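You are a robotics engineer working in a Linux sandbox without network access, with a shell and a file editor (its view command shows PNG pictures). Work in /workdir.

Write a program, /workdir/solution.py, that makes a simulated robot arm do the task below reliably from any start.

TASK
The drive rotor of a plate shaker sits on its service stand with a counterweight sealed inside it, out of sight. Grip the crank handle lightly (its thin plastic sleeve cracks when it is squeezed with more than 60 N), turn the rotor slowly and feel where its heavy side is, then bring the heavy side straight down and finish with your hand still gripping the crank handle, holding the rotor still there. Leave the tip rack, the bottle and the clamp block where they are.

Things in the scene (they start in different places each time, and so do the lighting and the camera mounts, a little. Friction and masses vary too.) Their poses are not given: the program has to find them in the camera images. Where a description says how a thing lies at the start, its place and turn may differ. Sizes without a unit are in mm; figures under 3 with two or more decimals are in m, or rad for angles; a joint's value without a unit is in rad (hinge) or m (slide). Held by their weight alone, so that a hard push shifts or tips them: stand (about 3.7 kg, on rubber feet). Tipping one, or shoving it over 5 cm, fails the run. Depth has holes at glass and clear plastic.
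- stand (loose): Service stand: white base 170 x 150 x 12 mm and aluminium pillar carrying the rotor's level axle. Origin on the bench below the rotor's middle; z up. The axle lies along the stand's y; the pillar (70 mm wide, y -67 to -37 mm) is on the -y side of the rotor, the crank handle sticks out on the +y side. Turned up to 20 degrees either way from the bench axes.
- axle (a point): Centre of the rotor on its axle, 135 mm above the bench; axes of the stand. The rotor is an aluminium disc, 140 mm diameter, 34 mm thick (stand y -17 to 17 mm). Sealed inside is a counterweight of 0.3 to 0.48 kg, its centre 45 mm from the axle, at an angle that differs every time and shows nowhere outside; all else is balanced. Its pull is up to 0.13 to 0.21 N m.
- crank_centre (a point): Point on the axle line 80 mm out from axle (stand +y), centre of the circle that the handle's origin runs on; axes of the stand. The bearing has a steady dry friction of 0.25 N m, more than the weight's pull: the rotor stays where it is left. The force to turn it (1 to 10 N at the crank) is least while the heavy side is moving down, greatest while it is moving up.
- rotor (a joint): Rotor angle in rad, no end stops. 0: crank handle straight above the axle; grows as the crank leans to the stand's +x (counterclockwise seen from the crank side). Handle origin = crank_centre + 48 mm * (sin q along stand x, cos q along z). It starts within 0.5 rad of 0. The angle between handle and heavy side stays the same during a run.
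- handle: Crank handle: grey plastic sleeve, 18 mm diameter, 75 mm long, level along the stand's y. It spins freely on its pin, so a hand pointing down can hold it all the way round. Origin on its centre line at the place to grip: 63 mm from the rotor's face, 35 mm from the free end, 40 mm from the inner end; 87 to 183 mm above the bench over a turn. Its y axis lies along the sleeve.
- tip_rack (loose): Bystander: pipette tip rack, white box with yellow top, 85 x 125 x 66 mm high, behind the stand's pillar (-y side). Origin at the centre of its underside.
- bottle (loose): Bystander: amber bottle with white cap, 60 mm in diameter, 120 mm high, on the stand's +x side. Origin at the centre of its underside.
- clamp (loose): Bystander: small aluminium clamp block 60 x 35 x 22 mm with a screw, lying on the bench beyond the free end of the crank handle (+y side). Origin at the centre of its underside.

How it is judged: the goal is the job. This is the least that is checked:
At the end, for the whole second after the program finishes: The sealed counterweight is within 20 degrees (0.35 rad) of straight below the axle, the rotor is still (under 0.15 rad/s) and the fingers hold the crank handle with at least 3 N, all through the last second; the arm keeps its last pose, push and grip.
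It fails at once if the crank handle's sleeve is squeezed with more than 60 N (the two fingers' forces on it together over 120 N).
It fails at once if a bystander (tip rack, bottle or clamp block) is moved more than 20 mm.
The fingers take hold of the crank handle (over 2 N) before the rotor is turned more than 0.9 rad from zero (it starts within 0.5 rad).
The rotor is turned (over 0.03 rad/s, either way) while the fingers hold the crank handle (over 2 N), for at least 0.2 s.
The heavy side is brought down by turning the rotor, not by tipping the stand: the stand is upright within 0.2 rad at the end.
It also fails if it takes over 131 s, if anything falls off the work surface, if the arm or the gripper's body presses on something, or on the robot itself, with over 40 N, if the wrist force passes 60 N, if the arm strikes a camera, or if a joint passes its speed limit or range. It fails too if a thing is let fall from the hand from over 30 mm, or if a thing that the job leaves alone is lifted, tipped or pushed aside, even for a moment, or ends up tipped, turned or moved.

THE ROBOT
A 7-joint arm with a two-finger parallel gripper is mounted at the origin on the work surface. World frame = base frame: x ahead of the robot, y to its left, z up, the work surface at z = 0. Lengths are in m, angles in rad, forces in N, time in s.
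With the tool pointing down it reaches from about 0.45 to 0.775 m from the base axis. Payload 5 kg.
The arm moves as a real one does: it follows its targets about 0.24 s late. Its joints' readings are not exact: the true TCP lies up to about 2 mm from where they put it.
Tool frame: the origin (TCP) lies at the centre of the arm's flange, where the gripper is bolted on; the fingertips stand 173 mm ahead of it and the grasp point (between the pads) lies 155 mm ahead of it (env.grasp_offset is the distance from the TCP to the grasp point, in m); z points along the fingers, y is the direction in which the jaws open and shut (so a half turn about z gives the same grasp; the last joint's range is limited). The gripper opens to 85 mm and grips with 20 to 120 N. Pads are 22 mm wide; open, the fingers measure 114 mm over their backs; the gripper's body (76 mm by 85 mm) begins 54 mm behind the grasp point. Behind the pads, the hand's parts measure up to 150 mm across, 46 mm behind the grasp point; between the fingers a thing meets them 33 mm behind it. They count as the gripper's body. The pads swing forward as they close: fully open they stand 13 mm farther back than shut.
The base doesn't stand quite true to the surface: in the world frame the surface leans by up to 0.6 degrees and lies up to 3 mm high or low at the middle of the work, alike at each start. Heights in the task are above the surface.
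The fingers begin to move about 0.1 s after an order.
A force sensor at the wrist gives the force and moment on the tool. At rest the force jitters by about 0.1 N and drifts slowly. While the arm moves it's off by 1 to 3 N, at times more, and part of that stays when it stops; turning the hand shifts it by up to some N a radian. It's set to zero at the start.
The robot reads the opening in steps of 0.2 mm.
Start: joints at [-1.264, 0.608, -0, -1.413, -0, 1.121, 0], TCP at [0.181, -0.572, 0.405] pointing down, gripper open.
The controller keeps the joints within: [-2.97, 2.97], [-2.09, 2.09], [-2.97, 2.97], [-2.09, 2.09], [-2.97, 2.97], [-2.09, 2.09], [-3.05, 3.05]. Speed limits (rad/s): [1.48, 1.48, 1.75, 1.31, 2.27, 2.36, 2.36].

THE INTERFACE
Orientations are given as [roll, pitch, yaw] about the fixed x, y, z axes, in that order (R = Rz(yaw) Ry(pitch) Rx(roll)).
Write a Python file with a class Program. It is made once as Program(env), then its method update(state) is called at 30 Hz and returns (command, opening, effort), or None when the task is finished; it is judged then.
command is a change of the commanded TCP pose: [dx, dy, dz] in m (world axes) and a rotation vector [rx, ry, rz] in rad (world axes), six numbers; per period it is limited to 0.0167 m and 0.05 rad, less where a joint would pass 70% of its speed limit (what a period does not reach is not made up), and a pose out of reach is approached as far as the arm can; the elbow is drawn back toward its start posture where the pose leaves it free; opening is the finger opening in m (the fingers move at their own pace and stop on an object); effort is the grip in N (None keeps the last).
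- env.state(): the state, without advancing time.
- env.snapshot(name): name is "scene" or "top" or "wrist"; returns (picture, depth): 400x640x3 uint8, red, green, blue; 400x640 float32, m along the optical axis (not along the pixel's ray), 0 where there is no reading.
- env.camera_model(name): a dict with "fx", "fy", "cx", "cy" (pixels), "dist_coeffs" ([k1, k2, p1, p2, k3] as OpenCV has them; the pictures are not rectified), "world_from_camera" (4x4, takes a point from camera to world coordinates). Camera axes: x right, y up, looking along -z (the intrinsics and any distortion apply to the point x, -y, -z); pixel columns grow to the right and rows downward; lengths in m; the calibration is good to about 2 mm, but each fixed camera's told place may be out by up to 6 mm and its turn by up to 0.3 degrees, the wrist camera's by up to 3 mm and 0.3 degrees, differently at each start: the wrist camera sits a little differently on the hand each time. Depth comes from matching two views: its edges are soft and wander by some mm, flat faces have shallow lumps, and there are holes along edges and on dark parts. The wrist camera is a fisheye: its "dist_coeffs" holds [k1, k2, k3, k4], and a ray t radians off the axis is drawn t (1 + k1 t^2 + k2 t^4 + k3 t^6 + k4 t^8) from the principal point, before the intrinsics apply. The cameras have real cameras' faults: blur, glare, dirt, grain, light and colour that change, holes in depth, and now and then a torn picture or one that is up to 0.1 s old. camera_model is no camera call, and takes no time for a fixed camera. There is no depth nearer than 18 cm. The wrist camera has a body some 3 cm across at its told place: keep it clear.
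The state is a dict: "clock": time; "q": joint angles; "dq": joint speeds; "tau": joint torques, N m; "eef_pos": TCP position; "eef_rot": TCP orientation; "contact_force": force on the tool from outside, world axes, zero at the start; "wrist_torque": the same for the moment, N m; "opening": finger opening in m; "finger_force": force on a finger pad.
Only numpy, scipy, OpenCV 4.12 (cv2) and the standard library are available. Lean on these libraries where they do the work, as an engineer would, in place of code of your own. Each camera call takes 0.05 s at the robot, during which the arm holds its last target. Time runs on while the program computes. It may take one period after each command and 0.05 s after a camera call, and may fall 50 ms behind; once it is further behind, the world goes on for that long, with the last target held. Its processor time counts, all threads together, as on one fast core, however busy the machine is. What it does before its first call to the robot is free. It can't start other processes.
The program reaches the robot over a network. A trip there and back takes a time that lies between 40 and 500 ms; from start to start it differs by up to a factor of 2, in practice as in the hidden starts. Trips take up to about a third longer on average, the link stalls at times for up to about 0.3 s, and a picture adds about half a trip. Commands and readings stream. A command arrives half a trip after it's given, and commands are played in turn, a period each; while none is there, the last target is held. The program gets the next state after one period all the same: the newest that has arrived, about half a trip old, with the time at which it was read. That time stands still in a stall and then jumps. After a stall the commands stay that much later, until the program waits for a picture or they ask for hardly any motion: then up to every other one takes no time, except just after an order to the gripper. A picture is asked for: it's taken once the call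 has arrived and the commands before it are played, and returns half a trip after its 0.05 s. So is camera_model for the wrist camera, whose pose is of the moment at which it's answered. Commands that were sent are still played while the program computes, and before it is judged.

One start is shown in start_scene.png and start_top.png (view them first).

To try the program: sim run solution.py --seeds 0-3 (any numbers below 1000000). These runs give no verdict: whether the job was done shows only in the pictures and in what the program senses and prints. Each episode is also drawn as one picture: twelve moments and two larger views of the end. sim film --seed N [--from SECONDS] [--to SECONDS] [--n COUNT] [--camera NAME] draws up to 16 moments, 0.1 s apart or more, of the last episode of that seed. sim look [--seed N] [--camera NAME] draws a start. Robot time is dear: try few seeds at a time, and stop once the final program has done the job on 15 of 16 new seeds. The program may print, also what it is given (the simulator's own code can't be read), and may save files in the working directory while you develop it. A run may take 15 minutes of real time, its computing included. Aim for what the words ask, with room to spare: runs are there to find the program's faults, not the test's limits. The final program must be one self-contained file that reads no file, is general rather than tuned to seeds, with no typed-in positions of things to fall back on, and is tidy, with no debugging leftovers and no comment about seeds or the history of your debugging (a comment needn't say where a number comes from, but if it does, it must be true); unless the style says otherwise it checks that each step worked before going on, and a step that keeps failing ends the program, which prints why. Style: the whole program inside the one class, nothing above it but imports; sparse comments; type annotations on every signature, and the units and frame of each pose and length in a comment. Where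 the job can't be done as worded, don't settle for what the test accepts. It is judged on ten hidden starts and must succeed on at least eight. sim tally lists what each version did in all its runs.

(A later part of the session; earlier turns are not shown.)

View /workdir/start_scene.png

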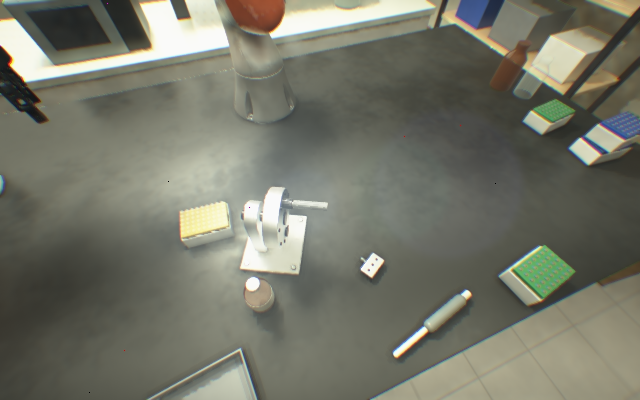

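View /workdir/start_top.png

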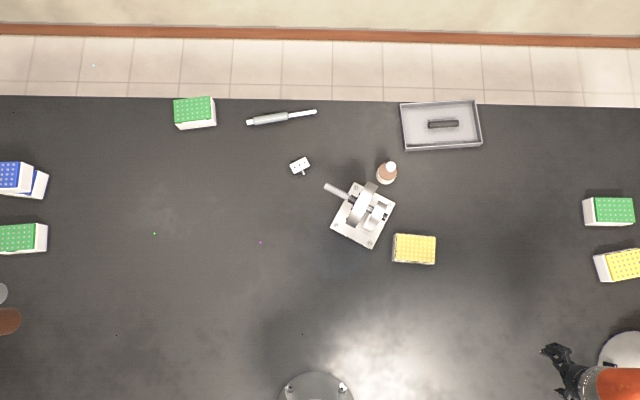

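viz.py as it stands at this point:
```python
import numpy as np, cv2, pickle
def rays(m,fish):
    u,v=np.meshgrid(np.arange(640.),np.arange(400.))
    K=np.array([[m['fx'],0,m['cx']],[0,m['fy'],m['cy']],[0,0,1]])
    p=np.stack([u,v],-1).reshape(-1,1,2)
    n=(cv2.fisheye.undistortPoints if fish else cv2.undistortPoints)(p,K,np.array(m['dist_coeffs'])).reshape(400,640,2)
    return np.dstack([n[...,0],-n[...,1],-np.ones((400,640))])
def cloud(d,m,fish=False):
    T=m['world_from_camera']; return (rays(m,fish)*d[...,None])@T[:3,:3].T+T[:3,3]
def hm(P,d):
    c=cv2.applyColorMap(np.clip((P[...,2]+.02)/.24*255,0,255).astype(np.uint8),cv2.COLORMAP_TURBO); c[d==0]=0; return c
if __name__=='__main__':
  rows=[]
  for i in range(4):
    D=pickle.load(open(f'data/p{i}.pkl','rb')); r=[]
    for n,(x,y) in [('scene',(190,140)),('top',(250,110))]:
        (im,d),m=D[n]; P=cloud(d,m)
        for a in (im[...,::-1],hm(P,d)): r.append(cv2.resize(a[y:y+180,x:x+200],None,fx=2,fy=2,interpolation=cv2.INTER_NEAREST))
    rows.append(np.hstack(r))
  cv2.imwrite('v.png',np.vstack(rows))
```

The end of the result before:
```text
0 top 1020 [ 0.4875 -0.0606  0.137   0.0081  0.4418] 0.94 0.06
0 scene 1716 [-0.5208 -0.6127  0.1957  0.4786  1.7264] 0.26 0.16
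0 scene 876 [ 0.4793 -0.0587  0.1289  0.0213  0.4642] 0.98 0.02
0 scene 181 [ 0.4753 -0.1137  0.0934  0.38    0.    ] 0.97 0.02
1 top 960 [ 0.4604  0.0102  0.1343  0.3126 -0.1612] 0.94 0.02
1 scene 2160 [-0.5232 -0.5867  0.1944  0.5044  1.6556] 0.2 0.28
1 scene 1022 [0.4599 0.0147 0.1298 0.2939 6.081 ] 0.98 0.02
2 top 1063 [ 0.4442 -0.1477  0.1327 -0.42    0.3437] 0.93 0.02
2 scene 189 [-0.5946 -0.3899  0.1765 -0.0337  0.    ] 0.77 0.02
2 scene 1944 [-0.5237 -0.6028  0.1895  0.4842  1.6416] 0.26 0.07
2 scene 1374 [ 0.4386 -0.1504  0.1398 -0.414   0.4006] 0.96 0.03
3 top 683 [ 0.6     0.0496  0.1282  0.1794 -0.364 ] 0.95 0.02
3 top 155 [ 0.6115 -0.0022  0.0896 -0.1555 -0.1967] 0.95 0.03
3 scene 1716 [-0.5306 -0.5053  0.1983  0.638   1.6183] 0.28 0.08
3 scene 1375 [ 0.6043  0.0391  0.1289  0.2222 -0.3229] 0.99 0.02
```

```bash
cd /workdir; cat > exp1.py <<'E'
import numpy as np, pickle, cv2, os, time
from scipy.optimize import least_squares
from scipy.spatial.transform import Rotation as Rot
def sdf(p,P):
    x,y,z,yaw,q=p; c,s=np.cos(yaw),np.sin(yaw); d=P-[x,y,z]
    u,v,w=c*d[:,0]+s*d[:,1],-s*d[:,0]+c*d[:,1],d[:,2]
    def cyl(r,lo,hi):
        a=np.abs(v-(lo+hi)/2)-(hi-lo)/2
        return np.hypot(np.maximum(r,0),np.maximum(a,0))+np.minimum(np.maximum(r,a),0)
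    return np.stack([cyl(np.hypot(u,w)-.07,-.017,.017),cyl(np.hypot(u-.048*np.sin(q),w-.048*np.cos(q))-.009,.017,.115),cyl(np.hypot(u,np.maximum(w,0))-.035,-.067,-.037)]).min(0)
def cloud(d,m,fish):
    v,u=np.nonzero(d>0)
    K=np.array([[m['fx'],0,m['cx']],[0,m['fy'],m['cy']],[0,0,1]])
    n=(cv2.fisheye.undistortPoints if fish else cv2.undistortPoints)(np.stack([u,v],-1).astype(float)[:,None],K,np.array(m['dist_coeffs']))[:,0]
    T=m['world_from_camera']
    return (np.c_[n[:,0],-n[:,1],-np.ones(len(n))]*d[v,u,None])@T[:3,:3].T+T[:3,3]
class Program:
    def __init__(s, env):
        s.env=env; s.g=s.run(); s.log=[]; s.D={'views':[]}; s.tag=''; s.op=.085; s.q=0
    def update(s, st):
        s.st=st
        r=next(s.g,None)
        s.log.append(dict(st,tag=s.tag,cmd=s.p.copy(),qc=s.q))
        if r is None:
            s.D['log']=s.log
            n='/workdir/data/e_%d.pkl'%int(s.D['coarse'][0]*1e4); print(n); pickle.dump(s.D,open(n,'wb'))
        return r
    def step(s,p,R=None):
        R=s.R if R is None else R
        c=np.r_[p-s.p,(R*s.R.inv()).as_rotvec()]; s.p=p; s.R=R
        return c,s.op,25
    def wait(s,t):
        for _ in range(int(t*30)): yield s.step(s.p)
    def move(s,p,R,v=.2):
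        p0,R0=s.p,s.R; rv=(R*R0.inv()).as_rotvec()
        n=int(30*max(1.5*np.linalg.norm(p-p0)/v,1.5*np.linalg.norm(rv)/.9,.6))
        for i in range(1,n+1):
            a=i/n; a=a*a*(3-2*a)
            yield s.step(p0+a*(p-p0),Rot.from_rotvec(a*rv)*R0)
    def circle(s,c,q1,w,k=0):
        q0=s.q; T=abs(q1-q0)/w+1; n=int(T*30); t=(np.arange(n)+.5)/30
        v=np.minimum(1,np.minimum(t,T-t)); qs=q0+(q1-q0)*np.cumsum(v)/v.sum()
        for q in qs:
            s.q=q
            if k:
                F=s.st['contact_force']-s.F0
                if np.linalg.norm(F)>35: print('abort',F); return
                d=s.st['eef_pos']-c; d-=s.ey*(d@s.ey); d/=np.linalg.norm(d)
                c+=k/30*(d*(F@d)+s.ey*(F@s.ey))
            yield s.step(c+.048*(np.sin(q)*s.ex+np.cos(q)*s.ez))
    def run(s):
        e=s.env; s.p=s.st['eef_pos'].copy(); s.R=Rot.from_euler('xyz',s.st['eef_rot'])
        P=cloud(e.snapshot('top')[1],e.camera_model('top'),False)
        P=P[(P[:,2]>.15)&(P[:,2]<.225)&(P[:,0]>.3)&(P[:,0]<.8)&(abs(P[:,1])<.35)]
        c=np.median(P,0)
        f=min((least_squares(sdf,[c[0],c[1],.135,y,0],args=(P,),loss='soft_l1',f_scale=.002,x_scale=[1,1,1,20,20]) for y in (-.25,.25)),key=lambda f:f.cost).x
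        s.D['coarse']=f; print(f)
        yield from s.move(s.p+[0,0,.08],s.R)
        for yy,zz in [(-.04,.50),(.0,.47)]:
            S=Rot.from_euler('z',f[3]); R=Rot.from_euler('xyz',[np.pi,0,f[3]+np.pi/2])
            if yy<0: 
                yield from s.move(np.array([.5,-.3,.5]),Rot.from_euler('xyz',[np.pi,0,0]))
            yield from s.move(np.r_[f[:2],0]+S.apply([0,yy,zz]),R)
            yield from s.wait(1)
            im,d=e.snapshot('wrist'); m=e.camera_model('wrist'); s.D['views'].append((im,d,m))
            P=cloud(d,m,True); P=P[(P[:,2]>.12)&(P[:,2]<.225)]; P=P[sdf(f,P)<.02][::4]
            g=least_squares(sdf,f,args=(P,),loss='cauchy',f_scale=.002,x_scale=[1,1,1,20,20]).x; print(g,len(P), s.st['eef_pos']-s.p)
        f=g; s.D['fine']=f
        S=Rot.from_euler('z',f[3]); s.ex,s.ey,s.ez=S.as_matrix().T
        cc=f[:3]+.08*s.ey
        tilt=np.arcsin(np.clip((.53-np.hypot(*cc[:2]))/.281,0,.45))
        R=Rot.from_rotvec(tilt*s.ey)*Rot.from_euler('xyz',[np.pi,0,f[3]+np.pi/2]); a=R.apply([0,0,1]); print('tilt',tilt,a)
        c=cc-e.grasp_offset*a; s.q=f[4]; h=.048*(np.sin(s.q)*s.ex+np.cos(s.q)*s.ez)
        s.D.update(c=c.copy(),ex=s.ex,ey=s.ey,R=R.as_matrix())
        up=np.array([0,0,.145]); s.op=.05
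        yield from s.move(c+h+up,R); s.tag='rest0'; yield from s.wait(1.5)
        for tag,dq in [('free+',2*np.pi),('free-',-2*np.pi)]:
            s.tag=tag; yield from s.circle(c+up,s.q+dq,.6); s.tag='r'+tag; yield from s.wait(1.5)
        s.tag='down'; yield from s.move(c+h-.05*a,R,.1); yield from s.move(c+h,R,.05); s.tag='rest1'; yield from s.wait(2)
        s.F0=s.st['contact_force'].copy()
        s.tag='close'; s.op=0; yield from s.wait(2.5); print(s.st['opening'],s.st['finger_force'],s.st['contact_force']-s.F0)
        for tag,dq in [('grip+',4*np.pi),('grip-',-4*np.pi)]:
            s.tag=tag; yield from s.circle(c,s.q+dq,.6,.00005); s.tag='r'+tag; yield from s.wait(1.5); print(c-s.D['c'])
        s.tag='open'; s.op=.05; yield from s.wait(2.5)
E
sim run exp1.py --seeds 1-2
```

```text
seed 1: ran (98.07 s, 0.31 s of it while the program computed)
  peaks (forces smoothed over 0.04 s; joint_speed as a share of its limit): {'wrist_N': 19.14, 'joint_speed': 0.24}
  printed:
    [ 0.59983167  0.0486537   0.12782457  0.21550192 -0.31986097]
    [ 0.6031217   0.03917423  0.13252758  0.2198384  -0.34646167] 1470 [-1.17943168e-05 -3.29821257e-05 -2.06212251e-05]
    [ 0.60330951  0.03918212  0.13244053  0.22019732 -0.33879292] 1819 [ 1.19140289e-05 -4.97411207e-05  3.64850473e-05]
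    tilt 0.0 [ 1.19507693e-16  2.67490026e-17 -1.00000000e+00]
    0.016905 26.209770441055298 [ 0.63299543 -0.12419206 -0.5696676 ]
    [0.00172032 0.00058947 0.00036722]
    [0.00266117 0.00018786 0.00060381]
    /workdir/data/e_5998.pkl
seed 2: ran (68.44 s, 0.05 s of it while the program computed)
  peaks (forces smoothed over 0.04 s; joint_speed as a share of its limit): {'wrist_N': 51.57, 'joint_speed': 0.29}
  printed:
    [ 0.48803038 -0.06016284  0.13736045  0.00233224  0.41011922]
    [ 0.48377331 -0.06255651  0.13234537  0.01945756  0.44212125] 1479 [-3.91026726e-06 -3.42762338e-05 -1.04377289e-05]
    [ 0.48377062 -0.06247153  0.13222665  0.02276732  0.445647  ] 1825 [-5.16032628e-06 -6.95052607e-05  5.21685793e-05]
    tilt 0.1706950315619363 [-0.1698233  -0.00386709 -0.98546694]
    0.01715 25.7570618391037 [ 0.29578799 -0.05981966 -1.95733808]
    abort [-14.53661265  12.73970904  30.05097679]
    [-0.00154159  0.0009972  -0.00082679]
    abort [-7.60474094 18.45643161 44.35732996]
    [-0.00154159  0.0009972  -0.00082679]
    /workdir/data/e_4880.pkl
seed 1 drawn, picture: /workdir/pics/film_6_1.png
seed 2 drawn, picture: /workdir/pics/film_6_2.png
2 run
```

```bash
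cd /workdir; cat > plot.py <<'E'
import numpy as np, cv2, pickle, sys
COL=[(0,0,220),(0,160,0),(220,0,0),(0,0,0),(200,0,200),(0,160,200)]
def panel(t,Y,name,W=1600,H=230,marks=()):
    Y=np.asarray(Y); Y=Y[:,None] if Y.ndim==1 else Y
    im=np.full((H,W,3),255,np.uint8); lo,hi=np.nanmin(Y),np.nanmax(Y)+1e-9
    X=lambda t_:(50+(t_-t.min())/(t.max()-t.min())*(W-60)); V=lambda y:H-12-(y-lo)/(hi-lo)*(H-24)
    st=10**np.floor(np.log10((hi-lo)/2)); st*= 1 if (hi-lo)/st<10 else 2
    for y in np.arange(np.ceil(lo/st),hi/st)*st:
        cv2.line(im,(50,int(V(y))),(W,int(V(y))),(215,)*3 if abs(y)>1e-12 else (120,)*3); cv2.putText(im,'%.3g'%y,(0,int(V(y))+4),0,.4,(0,0,0))
    for tm,l in marks: cv2.line(im,(int(X(tm)),0),(int(X(tm)),H),(180,)*3); cv2.putText(im,l,(int(X(tm)),H-2),0,.35,(0,0,0))
    for i in range(Y.shape[1]): cv2.polylines(im,[np.c_[X(t),V(Y[:,i])].astype(np.int32)],False,COL[i%6])
    cv2.putText(im,name,(60,14),0,.5,(0,0,0)); return im
def load(fn):
    D=pickle.load(open(fn,'rb')); L=D['log']; return D,{k:np.array([l[k] for l in L]) for k in L[0]}
if __name__=='__main__':
    D,A=load(sys.argv[1]); t=A['clock']; tg=A['tag']
    marks=[(t[i],tg[i]) for i in range(1,len(t)) if tg[i]!=tg[i-1]]
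    S=np.c_[D['ex'],D['ey'],[0,0,1]]; F=A['contact_force']@S; M=A['wrist_torque']@S
    d=(A['eef_pos']-D['c'])@S; q=np.arctan2(d[:,0],d[:,2]); g=np.array(['grip' in x for x in tg])
    Ft=F[:,0]*np.cos(q)-F[:,2]*np.sin(q); Fr=F[:,0]*np.sin(q)+F[:,2]*np.cos(q)
    k=np.array([x not in('close','open') and 'grip' not in x for x in tg])[:,None]
    cv2.imwrite('v.png',np.vstack([panel(t,F,'F',marks=marks),panel(t,F*k,'F free',marks=marks),panel(t,M/.155,'M/.155',marks=marks),panel(t,np.c_[Ft,Fr,q]*g[:,None],'Ft Fr q',marks=marks),panel(t,np.c_[(np.hypot(d[:,0],d[:,2])-.048),d[:,1]]*1e3*g[:,None],'dr dy'),panel(t,np.c_[A['finger_force'],np.minimum(A['opening']*1e3,30)],'finger')]))
E
python3 plot.py data/e_5998.pkl; cp v.png v1.png; python3 plot.py data/e_4880.pkl
```

View /workdir/v1.png

View /workdir/v.png

View /workdir/pics/film_6_2.png

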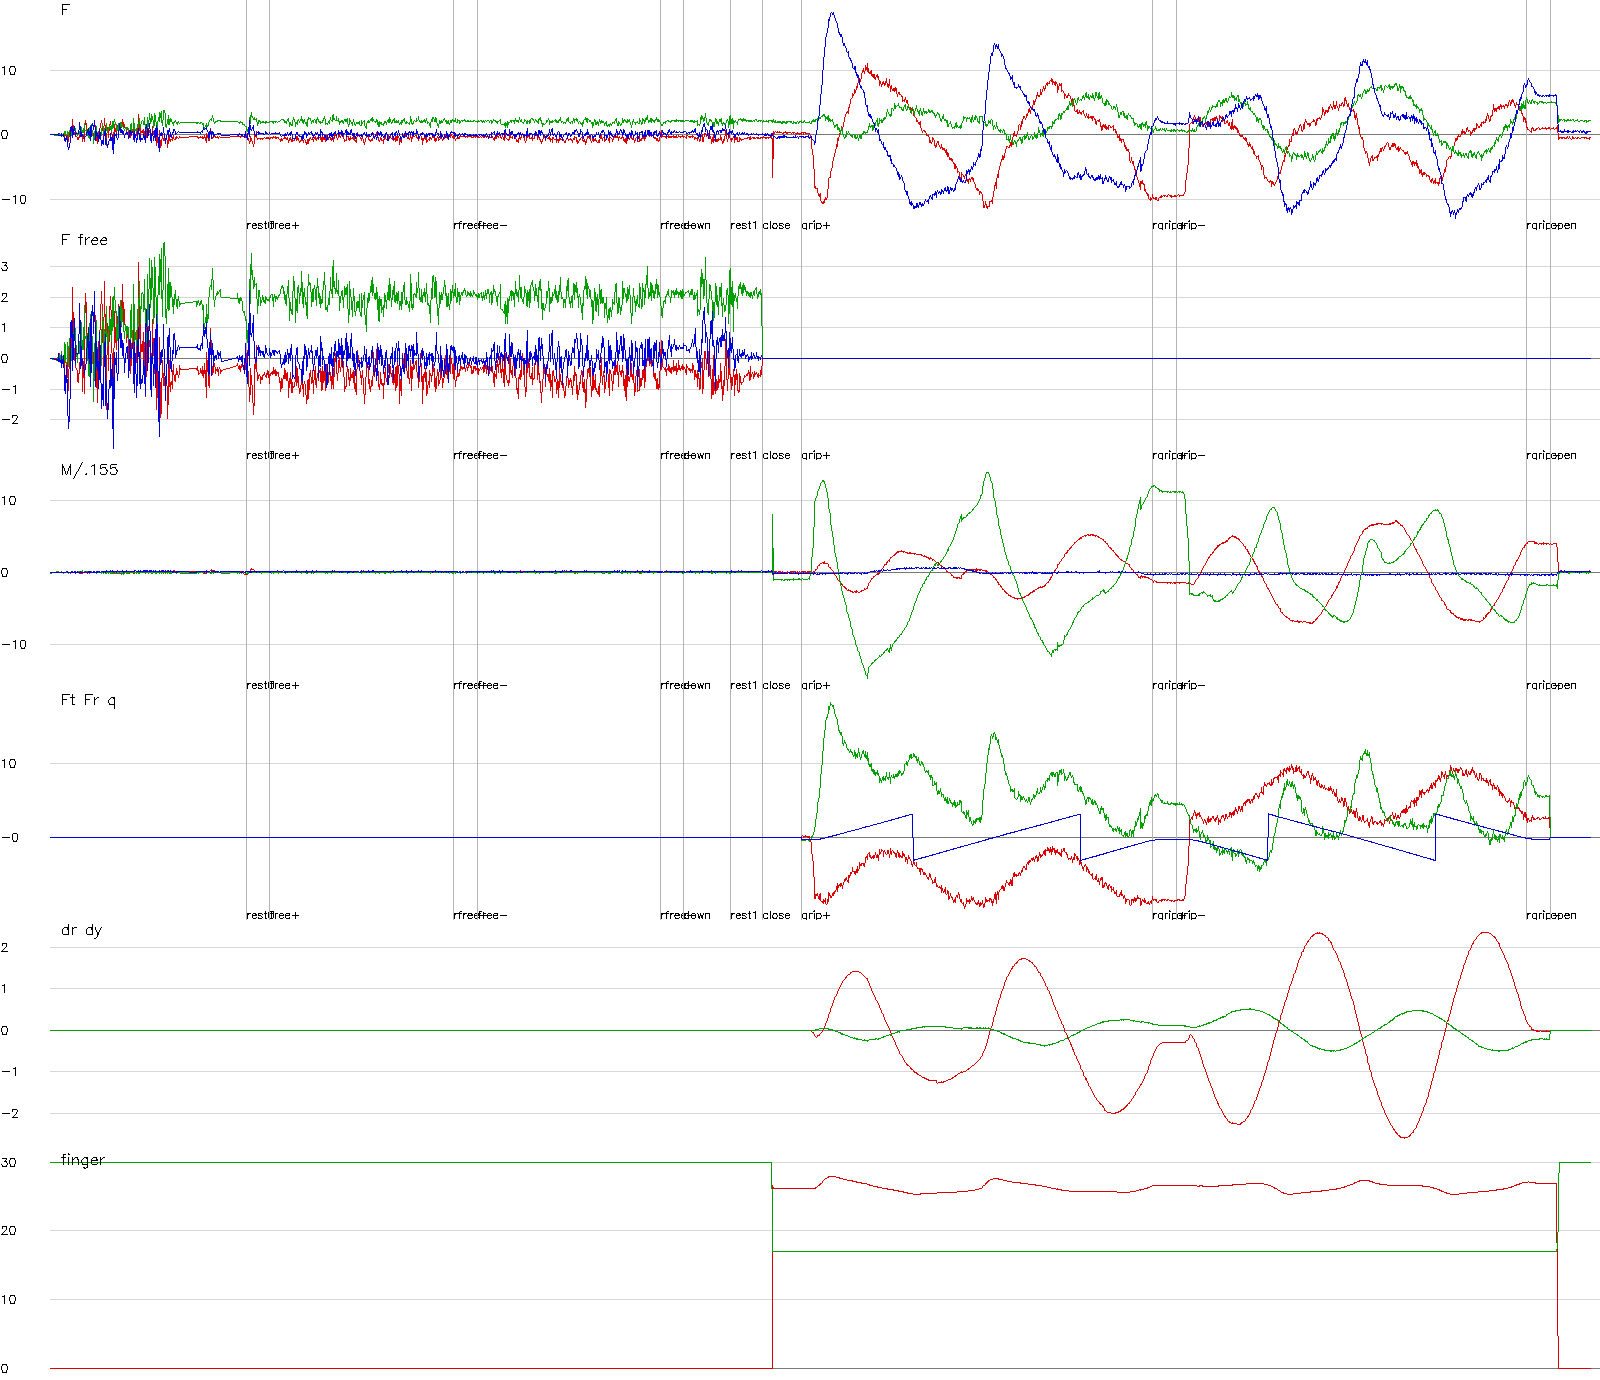

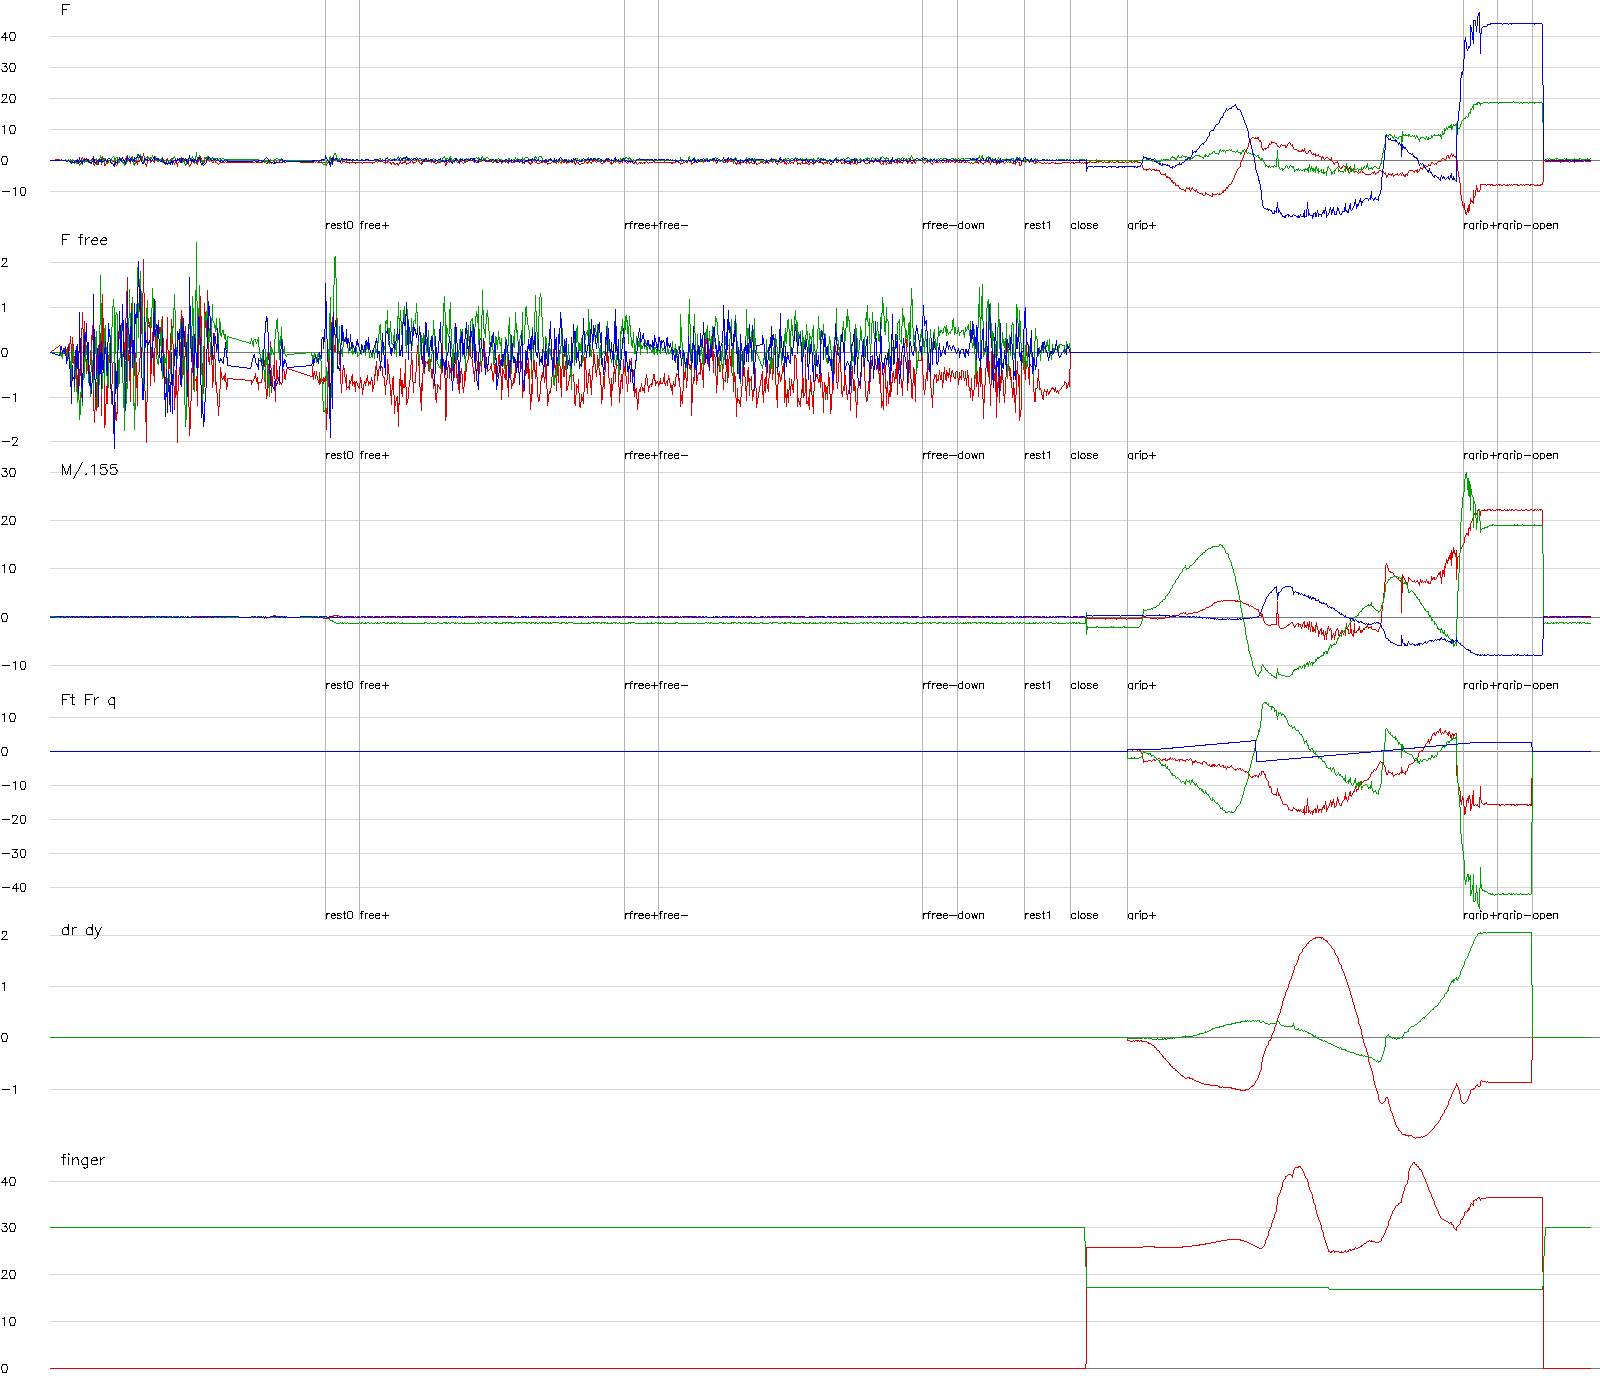

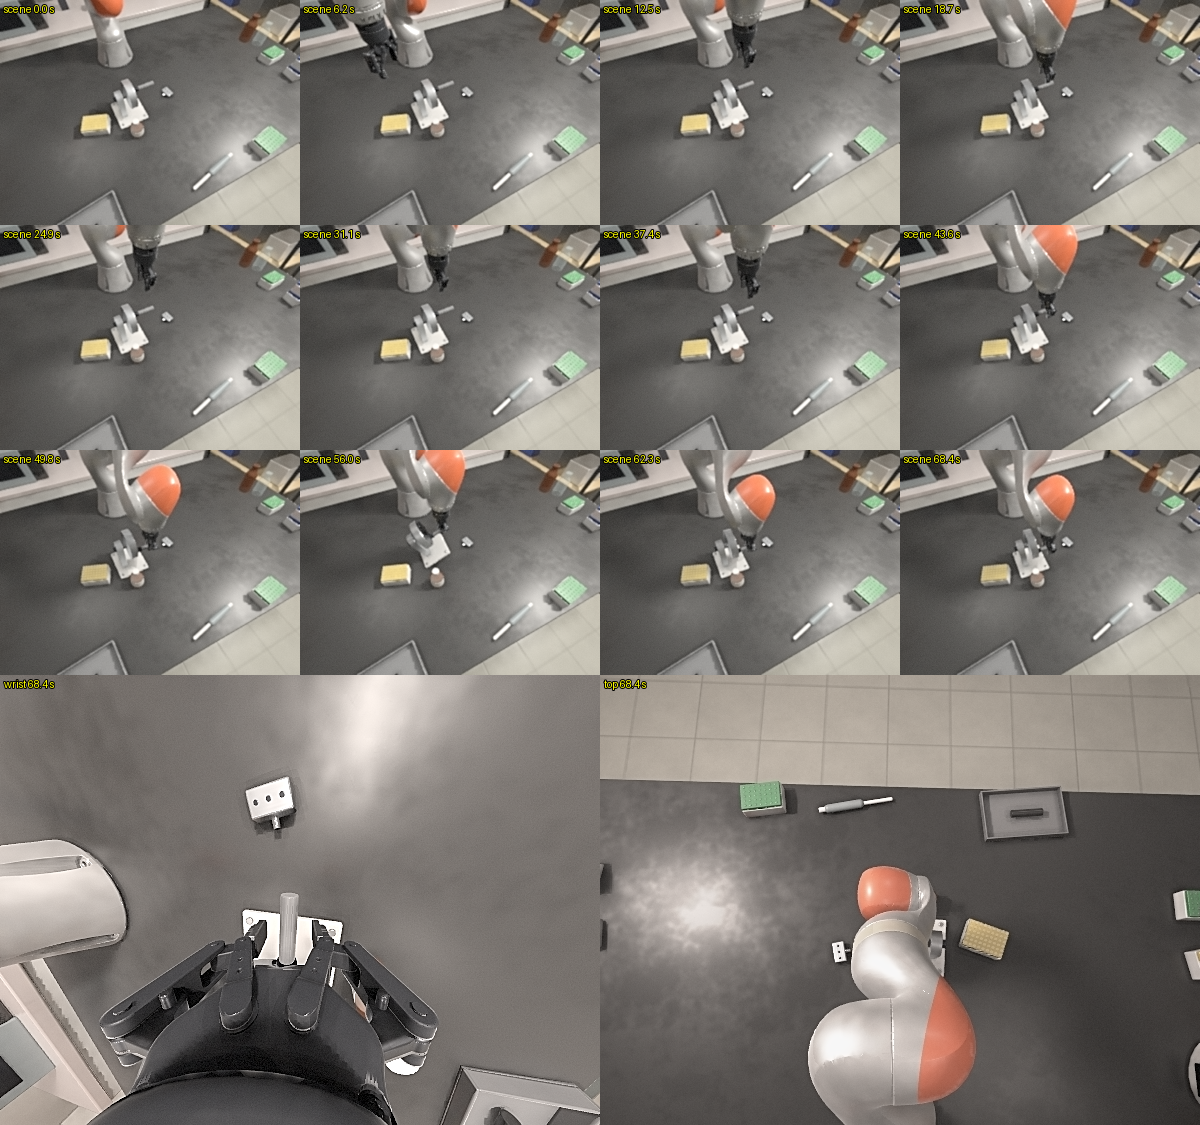

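```bash
cd /workdir; cat > ident.py <<'E'
from plot import *
from scipy.optimize import least_squares
from scipy.ndimage import uniform_filter1d as uf
for fn in ['data/e_5998.pkl','data/e_4880.pkl']:
    D,A=load(fn); t=A['clock']; tg=A['tag']
    S=np.c_[D['ex'],D['ey'],[0,0,1]]; F=A['contact_force']@S; M=A['wrist_torque']@S
    for k in ['rest0','free+','rfree+','free-','rfree-','down','rest1','open']:
        m=np.where(tg==k)[0]; m=m[-20:] if k[0] in 'ro' else m
        print(k,F[m].mean(0).round(2),F[m].std(0).round(2),M[m].mean(0).round(3))
    F=F-F[tg=='free-'].mean(0); M=M-M[tg=='free-'].mean(0)
    d=(A['eef_pos']-D['c'])@S; q=np.arctan2(d[:,0],d[:,2])
    m=(tg=='free+'); print('free radius',np.hypot(d[m,0],d[m,2]-.145)[60:-30].mean(), 'lag',np.median(np.angle(np.exp(1j*(A['qc'][m]-np.arctan2(d[m,0],d[m,2]-.145)))))/.6)
    g=np.where((tg=='grip+')|(tg=='grip-'))[0]
    if '4880' in fn: g=g[:150]
    print('F~M',np.linalg.lstsq(np.c_[F[g],np.ones(len(g))],M[g],rcond=None)[0].round(4))
    Fs=uf(F,7,axis=0); ds=uf(d,7,axis=0)*1e3
    for a in range(0,len(g)-100,340):
        k=g[a:a+340]
        X=np.c_[np.sin(q[k]),np.cos(q[k]),np.ones(len(k)),-Fs[k,0]*np.sin(q[k]),-Fs[k,2]*np.cos(q[k])]
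        y=np.hypot(ds[k,0],ds[k,2])-48
        c=np.linalg.lstsq(X,y,rcond=None)[0]; 
        Ft=F[k,0]*np.cos(q[k])-F[k,2]*np.sin(q[k]); ok=abs(uf(Ft,9))>1.2
        w=np.linalg.lstsq(np.c_[np.sin(q[k]),np.cos(q[k]),np.sign(Ft)][ok],Ft[ok],rcond=None)[0]
        print('cx cz dR Cx Cz',c.round(3),np.std(y-X@c).round(3),'| amp',np.hypot(*w[:2]).round(2),np.degrees(np.arctan2(w[1],w[0])).round(1),w[2].round(2))
        X=np.c_[np.sin(q[k]),np.cos(q[k]),np.ones(len(k)),ds[k,1]];print('  Fy',np.linalg.lstsq(X,F[k,1],rcond=None)[0].round(2))
E
python3 ident.py
python3 - <<'E'
import sys; sys.path.insert(0,'/workdir')
from viz import *
r=[]
for f in ['e_5998','e_4880']:
    D=pickle.load(open(f'/workdir/data/{f}.pkl','rb'))
    for im,d,m in D['views']: r.append(np.hstack([im[...,::-1],hm(cloud(d,m,True),d)]))
cv2.imwrite('/workdir/v.png',np.vstack(r))
E
```

View /workdir/v.png

```text
rest0 [-0.57  1.95  0.2 ] [0.11 0.11 0.09] [ 0.014 -0.001  0.017]
free+ [-0.57  2.    0.  ] [0.34 0.34 0.33] [0.012 0.    0.019]
rfree+ [-0.3   2.09 -0.07] [0.09 0.06 0.09] [ 0.008 -0.001  0.016]
free- [-0.57  2.    0.06] [0.35 0.32 0.34] [ 0.013 -0.001  0.02 ]
rfree- [-0.3   2.11  0.38] [0.11 0.09 0.08] [ 0.018 -0.003  0.014]
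down [-0.49  2.    0.45] [0.44 0.39 0.46] [ 0.016 -0.002  0.019]
rest1 [-0.52  2.14  0.05] [0.06 0.09 0.07] [ 0.01  -0.001  0.021]
open [-0.54  2.14  0.43] [0.09 0.08 0.11] [ 0.021 -0.001  0.019]
free radius 0.047856424348418025 lag 0.6215720162074017
F~M [[ 0.     -0.1976  0.0005]
 [ 0.1956  0.0007  0.0031]
 [ 0.0008  0.0005 -0.0026]
 [ 0.0014 -0.0059 -0.0331]]
cx cz dR Cx Cz [ 0.997  0.667 -0.448 -0.035 -0.021] 0.2 | amp 3.07 -29.3 5.48
  Fy [ 1.75 -0.74  0.7  16.42]
cx cz dR Cx Cz [ 1.92   0.666 -0.075  0.077  0.02 ] 0.054 | amp 3.16 -30.1 5.45
  Fy [ 2.15 -2.73  0.77 12.9 ]
cx cz dR Cx Cz [ 2.297  0.719 -0.038  0.052  0.021] 0.046 | amp 3.09 -25.7 5.41
  Fy [-1.136e+01 -4.820e+00  1.000e-02 -1.878e+01]
cx cz dR Cx Cz [ 2.361  0.735 -0.137  0.024  0.01 ] 0.041 | amp 3.24 -27.5 5.46
  Fy [-2.46  4.81  0.22  8.44]
rest0 [-0.68  0.09  0.18] [0.12 0.15 0.13] [ 0.005 -0.2   -0.003]
free+ [-0.55  0.22  0.06] [0.34 0.4  0.34] [-0.002 -0.194  0.003]
rfree+ [-0.69  0.09  0.19] [0.11 0.1  0.1 ] [-0.002 -0.2    0.002]
free- [-0.6   0.2   0.01] [0.39 0.37 0.34] [-0.001 -0.196  0.002]
rfree- [-0.52  0.49  0.08] [0.11 0.1  0.07] [-0.001 -0.196  0.008]
down [-0.6   0.32  0.06] [0.37 0.41 0.35] [-0.001 -0.196  0.004]
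rest1 [-0.81  0.12  0.01] [0.07 0.07 0.11] [ 0.006 -0.197 -0.   ]
open [-0.32  0.4  -0.07] [0.1  0.07 0.08] [ 0.    -0.192  0.008]
free radius 0.047856080949743564 lag 0.7396216593000756
F~M [[-0.0082 -0.2053  0.0029]
 [ 0.0456 -0.0042 -0.0022]
 [ 0.0227  0.036  -0.0056]
 [-0.0152 -0.0364  0.0403]]
cx cz dR Cx Cz [-1.831  0.508  0.23   0.072 -0.003] 0.035 | amp 2.66 52.1 4.76
  Fy [ 3.96  3.41 -4.57 28.05]
```

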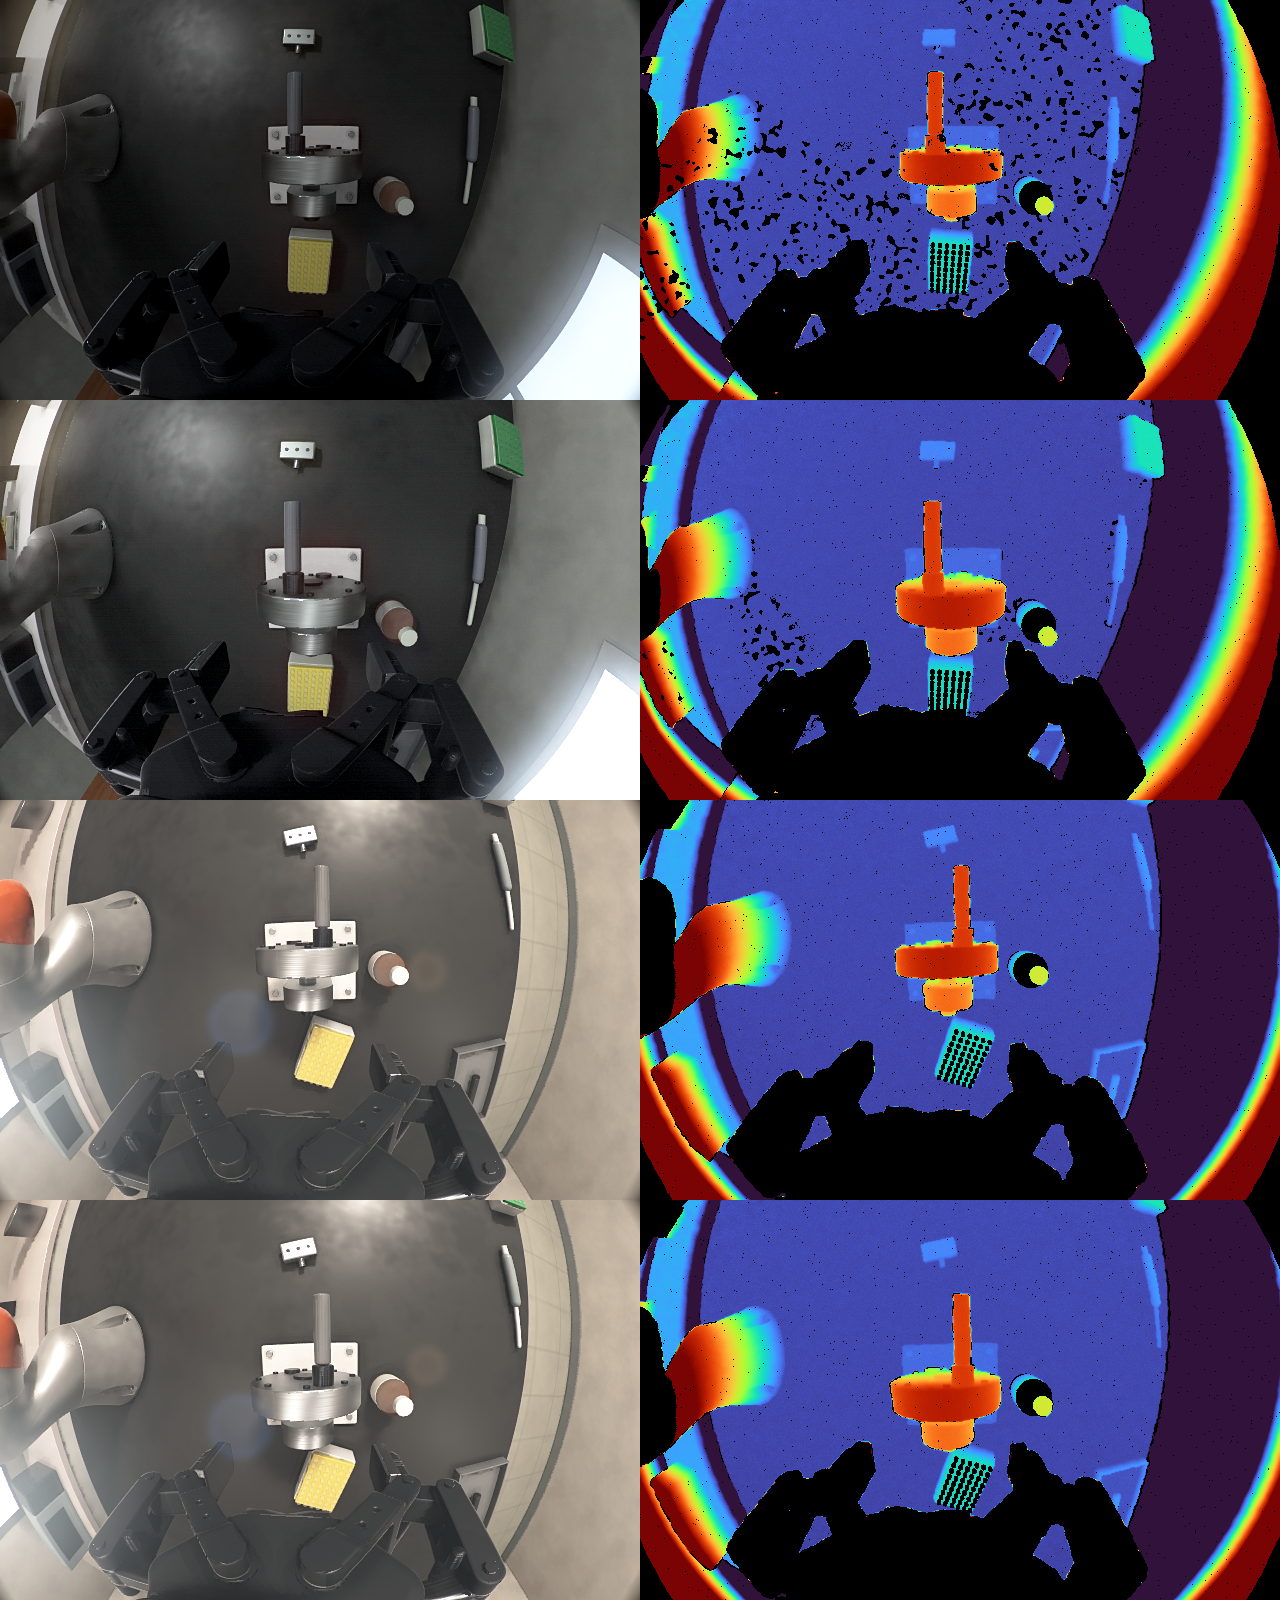

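```bash
cd /workdir; cat > ident2.py <<'E'
from plot import *
from scipy.optimize import least_squares
from scipy.ndimage import uniform_filter1d as uf
ims=[]
for fn in ['data/e_5998.pkl','data/e_4880.pkl']:
    D,A=load(fn); t=A['clock']; tg=A['tag']
    S=np.c_[D['ex'],D['ey'],[0,0,1]]; F=A['contact_force']@S; F=F-F[tg=='free-'].mean(0)
    d=(A['eef_pos']-D['c'])@S*1e3
    g=np.where(['grip' in x for x in tg])[0]
    if '4880' in fn: g=g[:140]
    Fs=uf(F,5,axis=0)[g]; ds=uf(d,5,axis=0)[g]; tt=t[g]; I=np.cumsum(Fs,0)/30
    def res(p):
        h=ds[:,[0,2]]+Fs[:,[0,2]]*p[3:5]+I[:,[0,2]]*p[5:7]-p[:2]
        return np.hypot(*h.T)-48-p[2]
    f=least_squares(res,[0,0,0,.05,.05,0,0],loss='soft_l1',f_scale=.05); print(f.x.round(4),f.fun.std())
    X=np.c_[ds[:,0],ds[:,2],np.ones(len(g)),-Fs[:,1],-I[:,1],Fs[:,0],Fs[:,2]]; c=np.linalg.lstsq(X,ds[:,1],rcond=None)[0]; print('y',c.round(4),np.std(X@c-ds[:,1]))
    ims.append(panel(tt,f.fun,'res'))
    # servo compliance
    cm=(A['cmd']-D['c'])@S*1e3
    for k in ['rest1','close','rgrip+','rgrip-','open']:
        m=np.where(tg==k)[0][-8:]; print(k,(d[m]-cm[m]).mean(0).round(3),F[m].mean(0).round(1))
    m=np.where(tg=='rgrip+')[0]; ims.append(panel(t[m],F[m],'rest'))
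    print('dt',np.percentile(np.diff(t),[1,10,50,90,99,100]))
cv2.imwrite('v.png',np.vstack(ims))
E
python3 ident2.py
```

View /workdir/v.png

```text
[ 2.3109  0.7051 -0.0603  0.0904  0.0232  0.0215  0.0032] 0.2757303031262528
y [-0.0017 -0.0009 -0.0456 -0.0189 -0.0415  0.0021  0.0036] 0.03617861305399708
rest1 [-0.004 -0.     0.001] [ 0.   0.1 -0. ]
close [ 0.019 -0.007 -0.   ] [ 0.8 -0.  -0.4]
rgrip+ [-0.374 -0.088 -0.197] [-9.  -1.4  1.6]
rgrip- [0.157 0.188 0.265] [1.5 3.  6. ]
open [-0.004 -0.001  0.002] [-0.   0.1  0.4]
dt [0.0083 0.025  0.0333 0.0417 0.0667 1.    ]
[-0.9775  0.2766  0.1387 -0.017  -0.0167  0.0093 -0.0171] 0.014290332605968556
y [-0.0077 -0.0046  0.3291 -0.0082 -0.0013 -0.0105 -0.0062] 0.00419907524619747
rest1 [-0.008 -0.003  0.   ] [-0.1 -0.1  0.1]
close [-0.019 -0.017 -0.06 ] [ 0.  -0.2 -2. ]
rgrip+ [0.123 1.02  0.997] [-7.4 18.5 44.2]
rgrip- [0.125 1.019 1.   ] [-7.3 18.5 44.3]
open [-0.009 -0.004 -0.   ] [ 0.2  0.2 -0.1]
dt [0.     0.025  0.0333 0.0417 0.075  1.0417]
```

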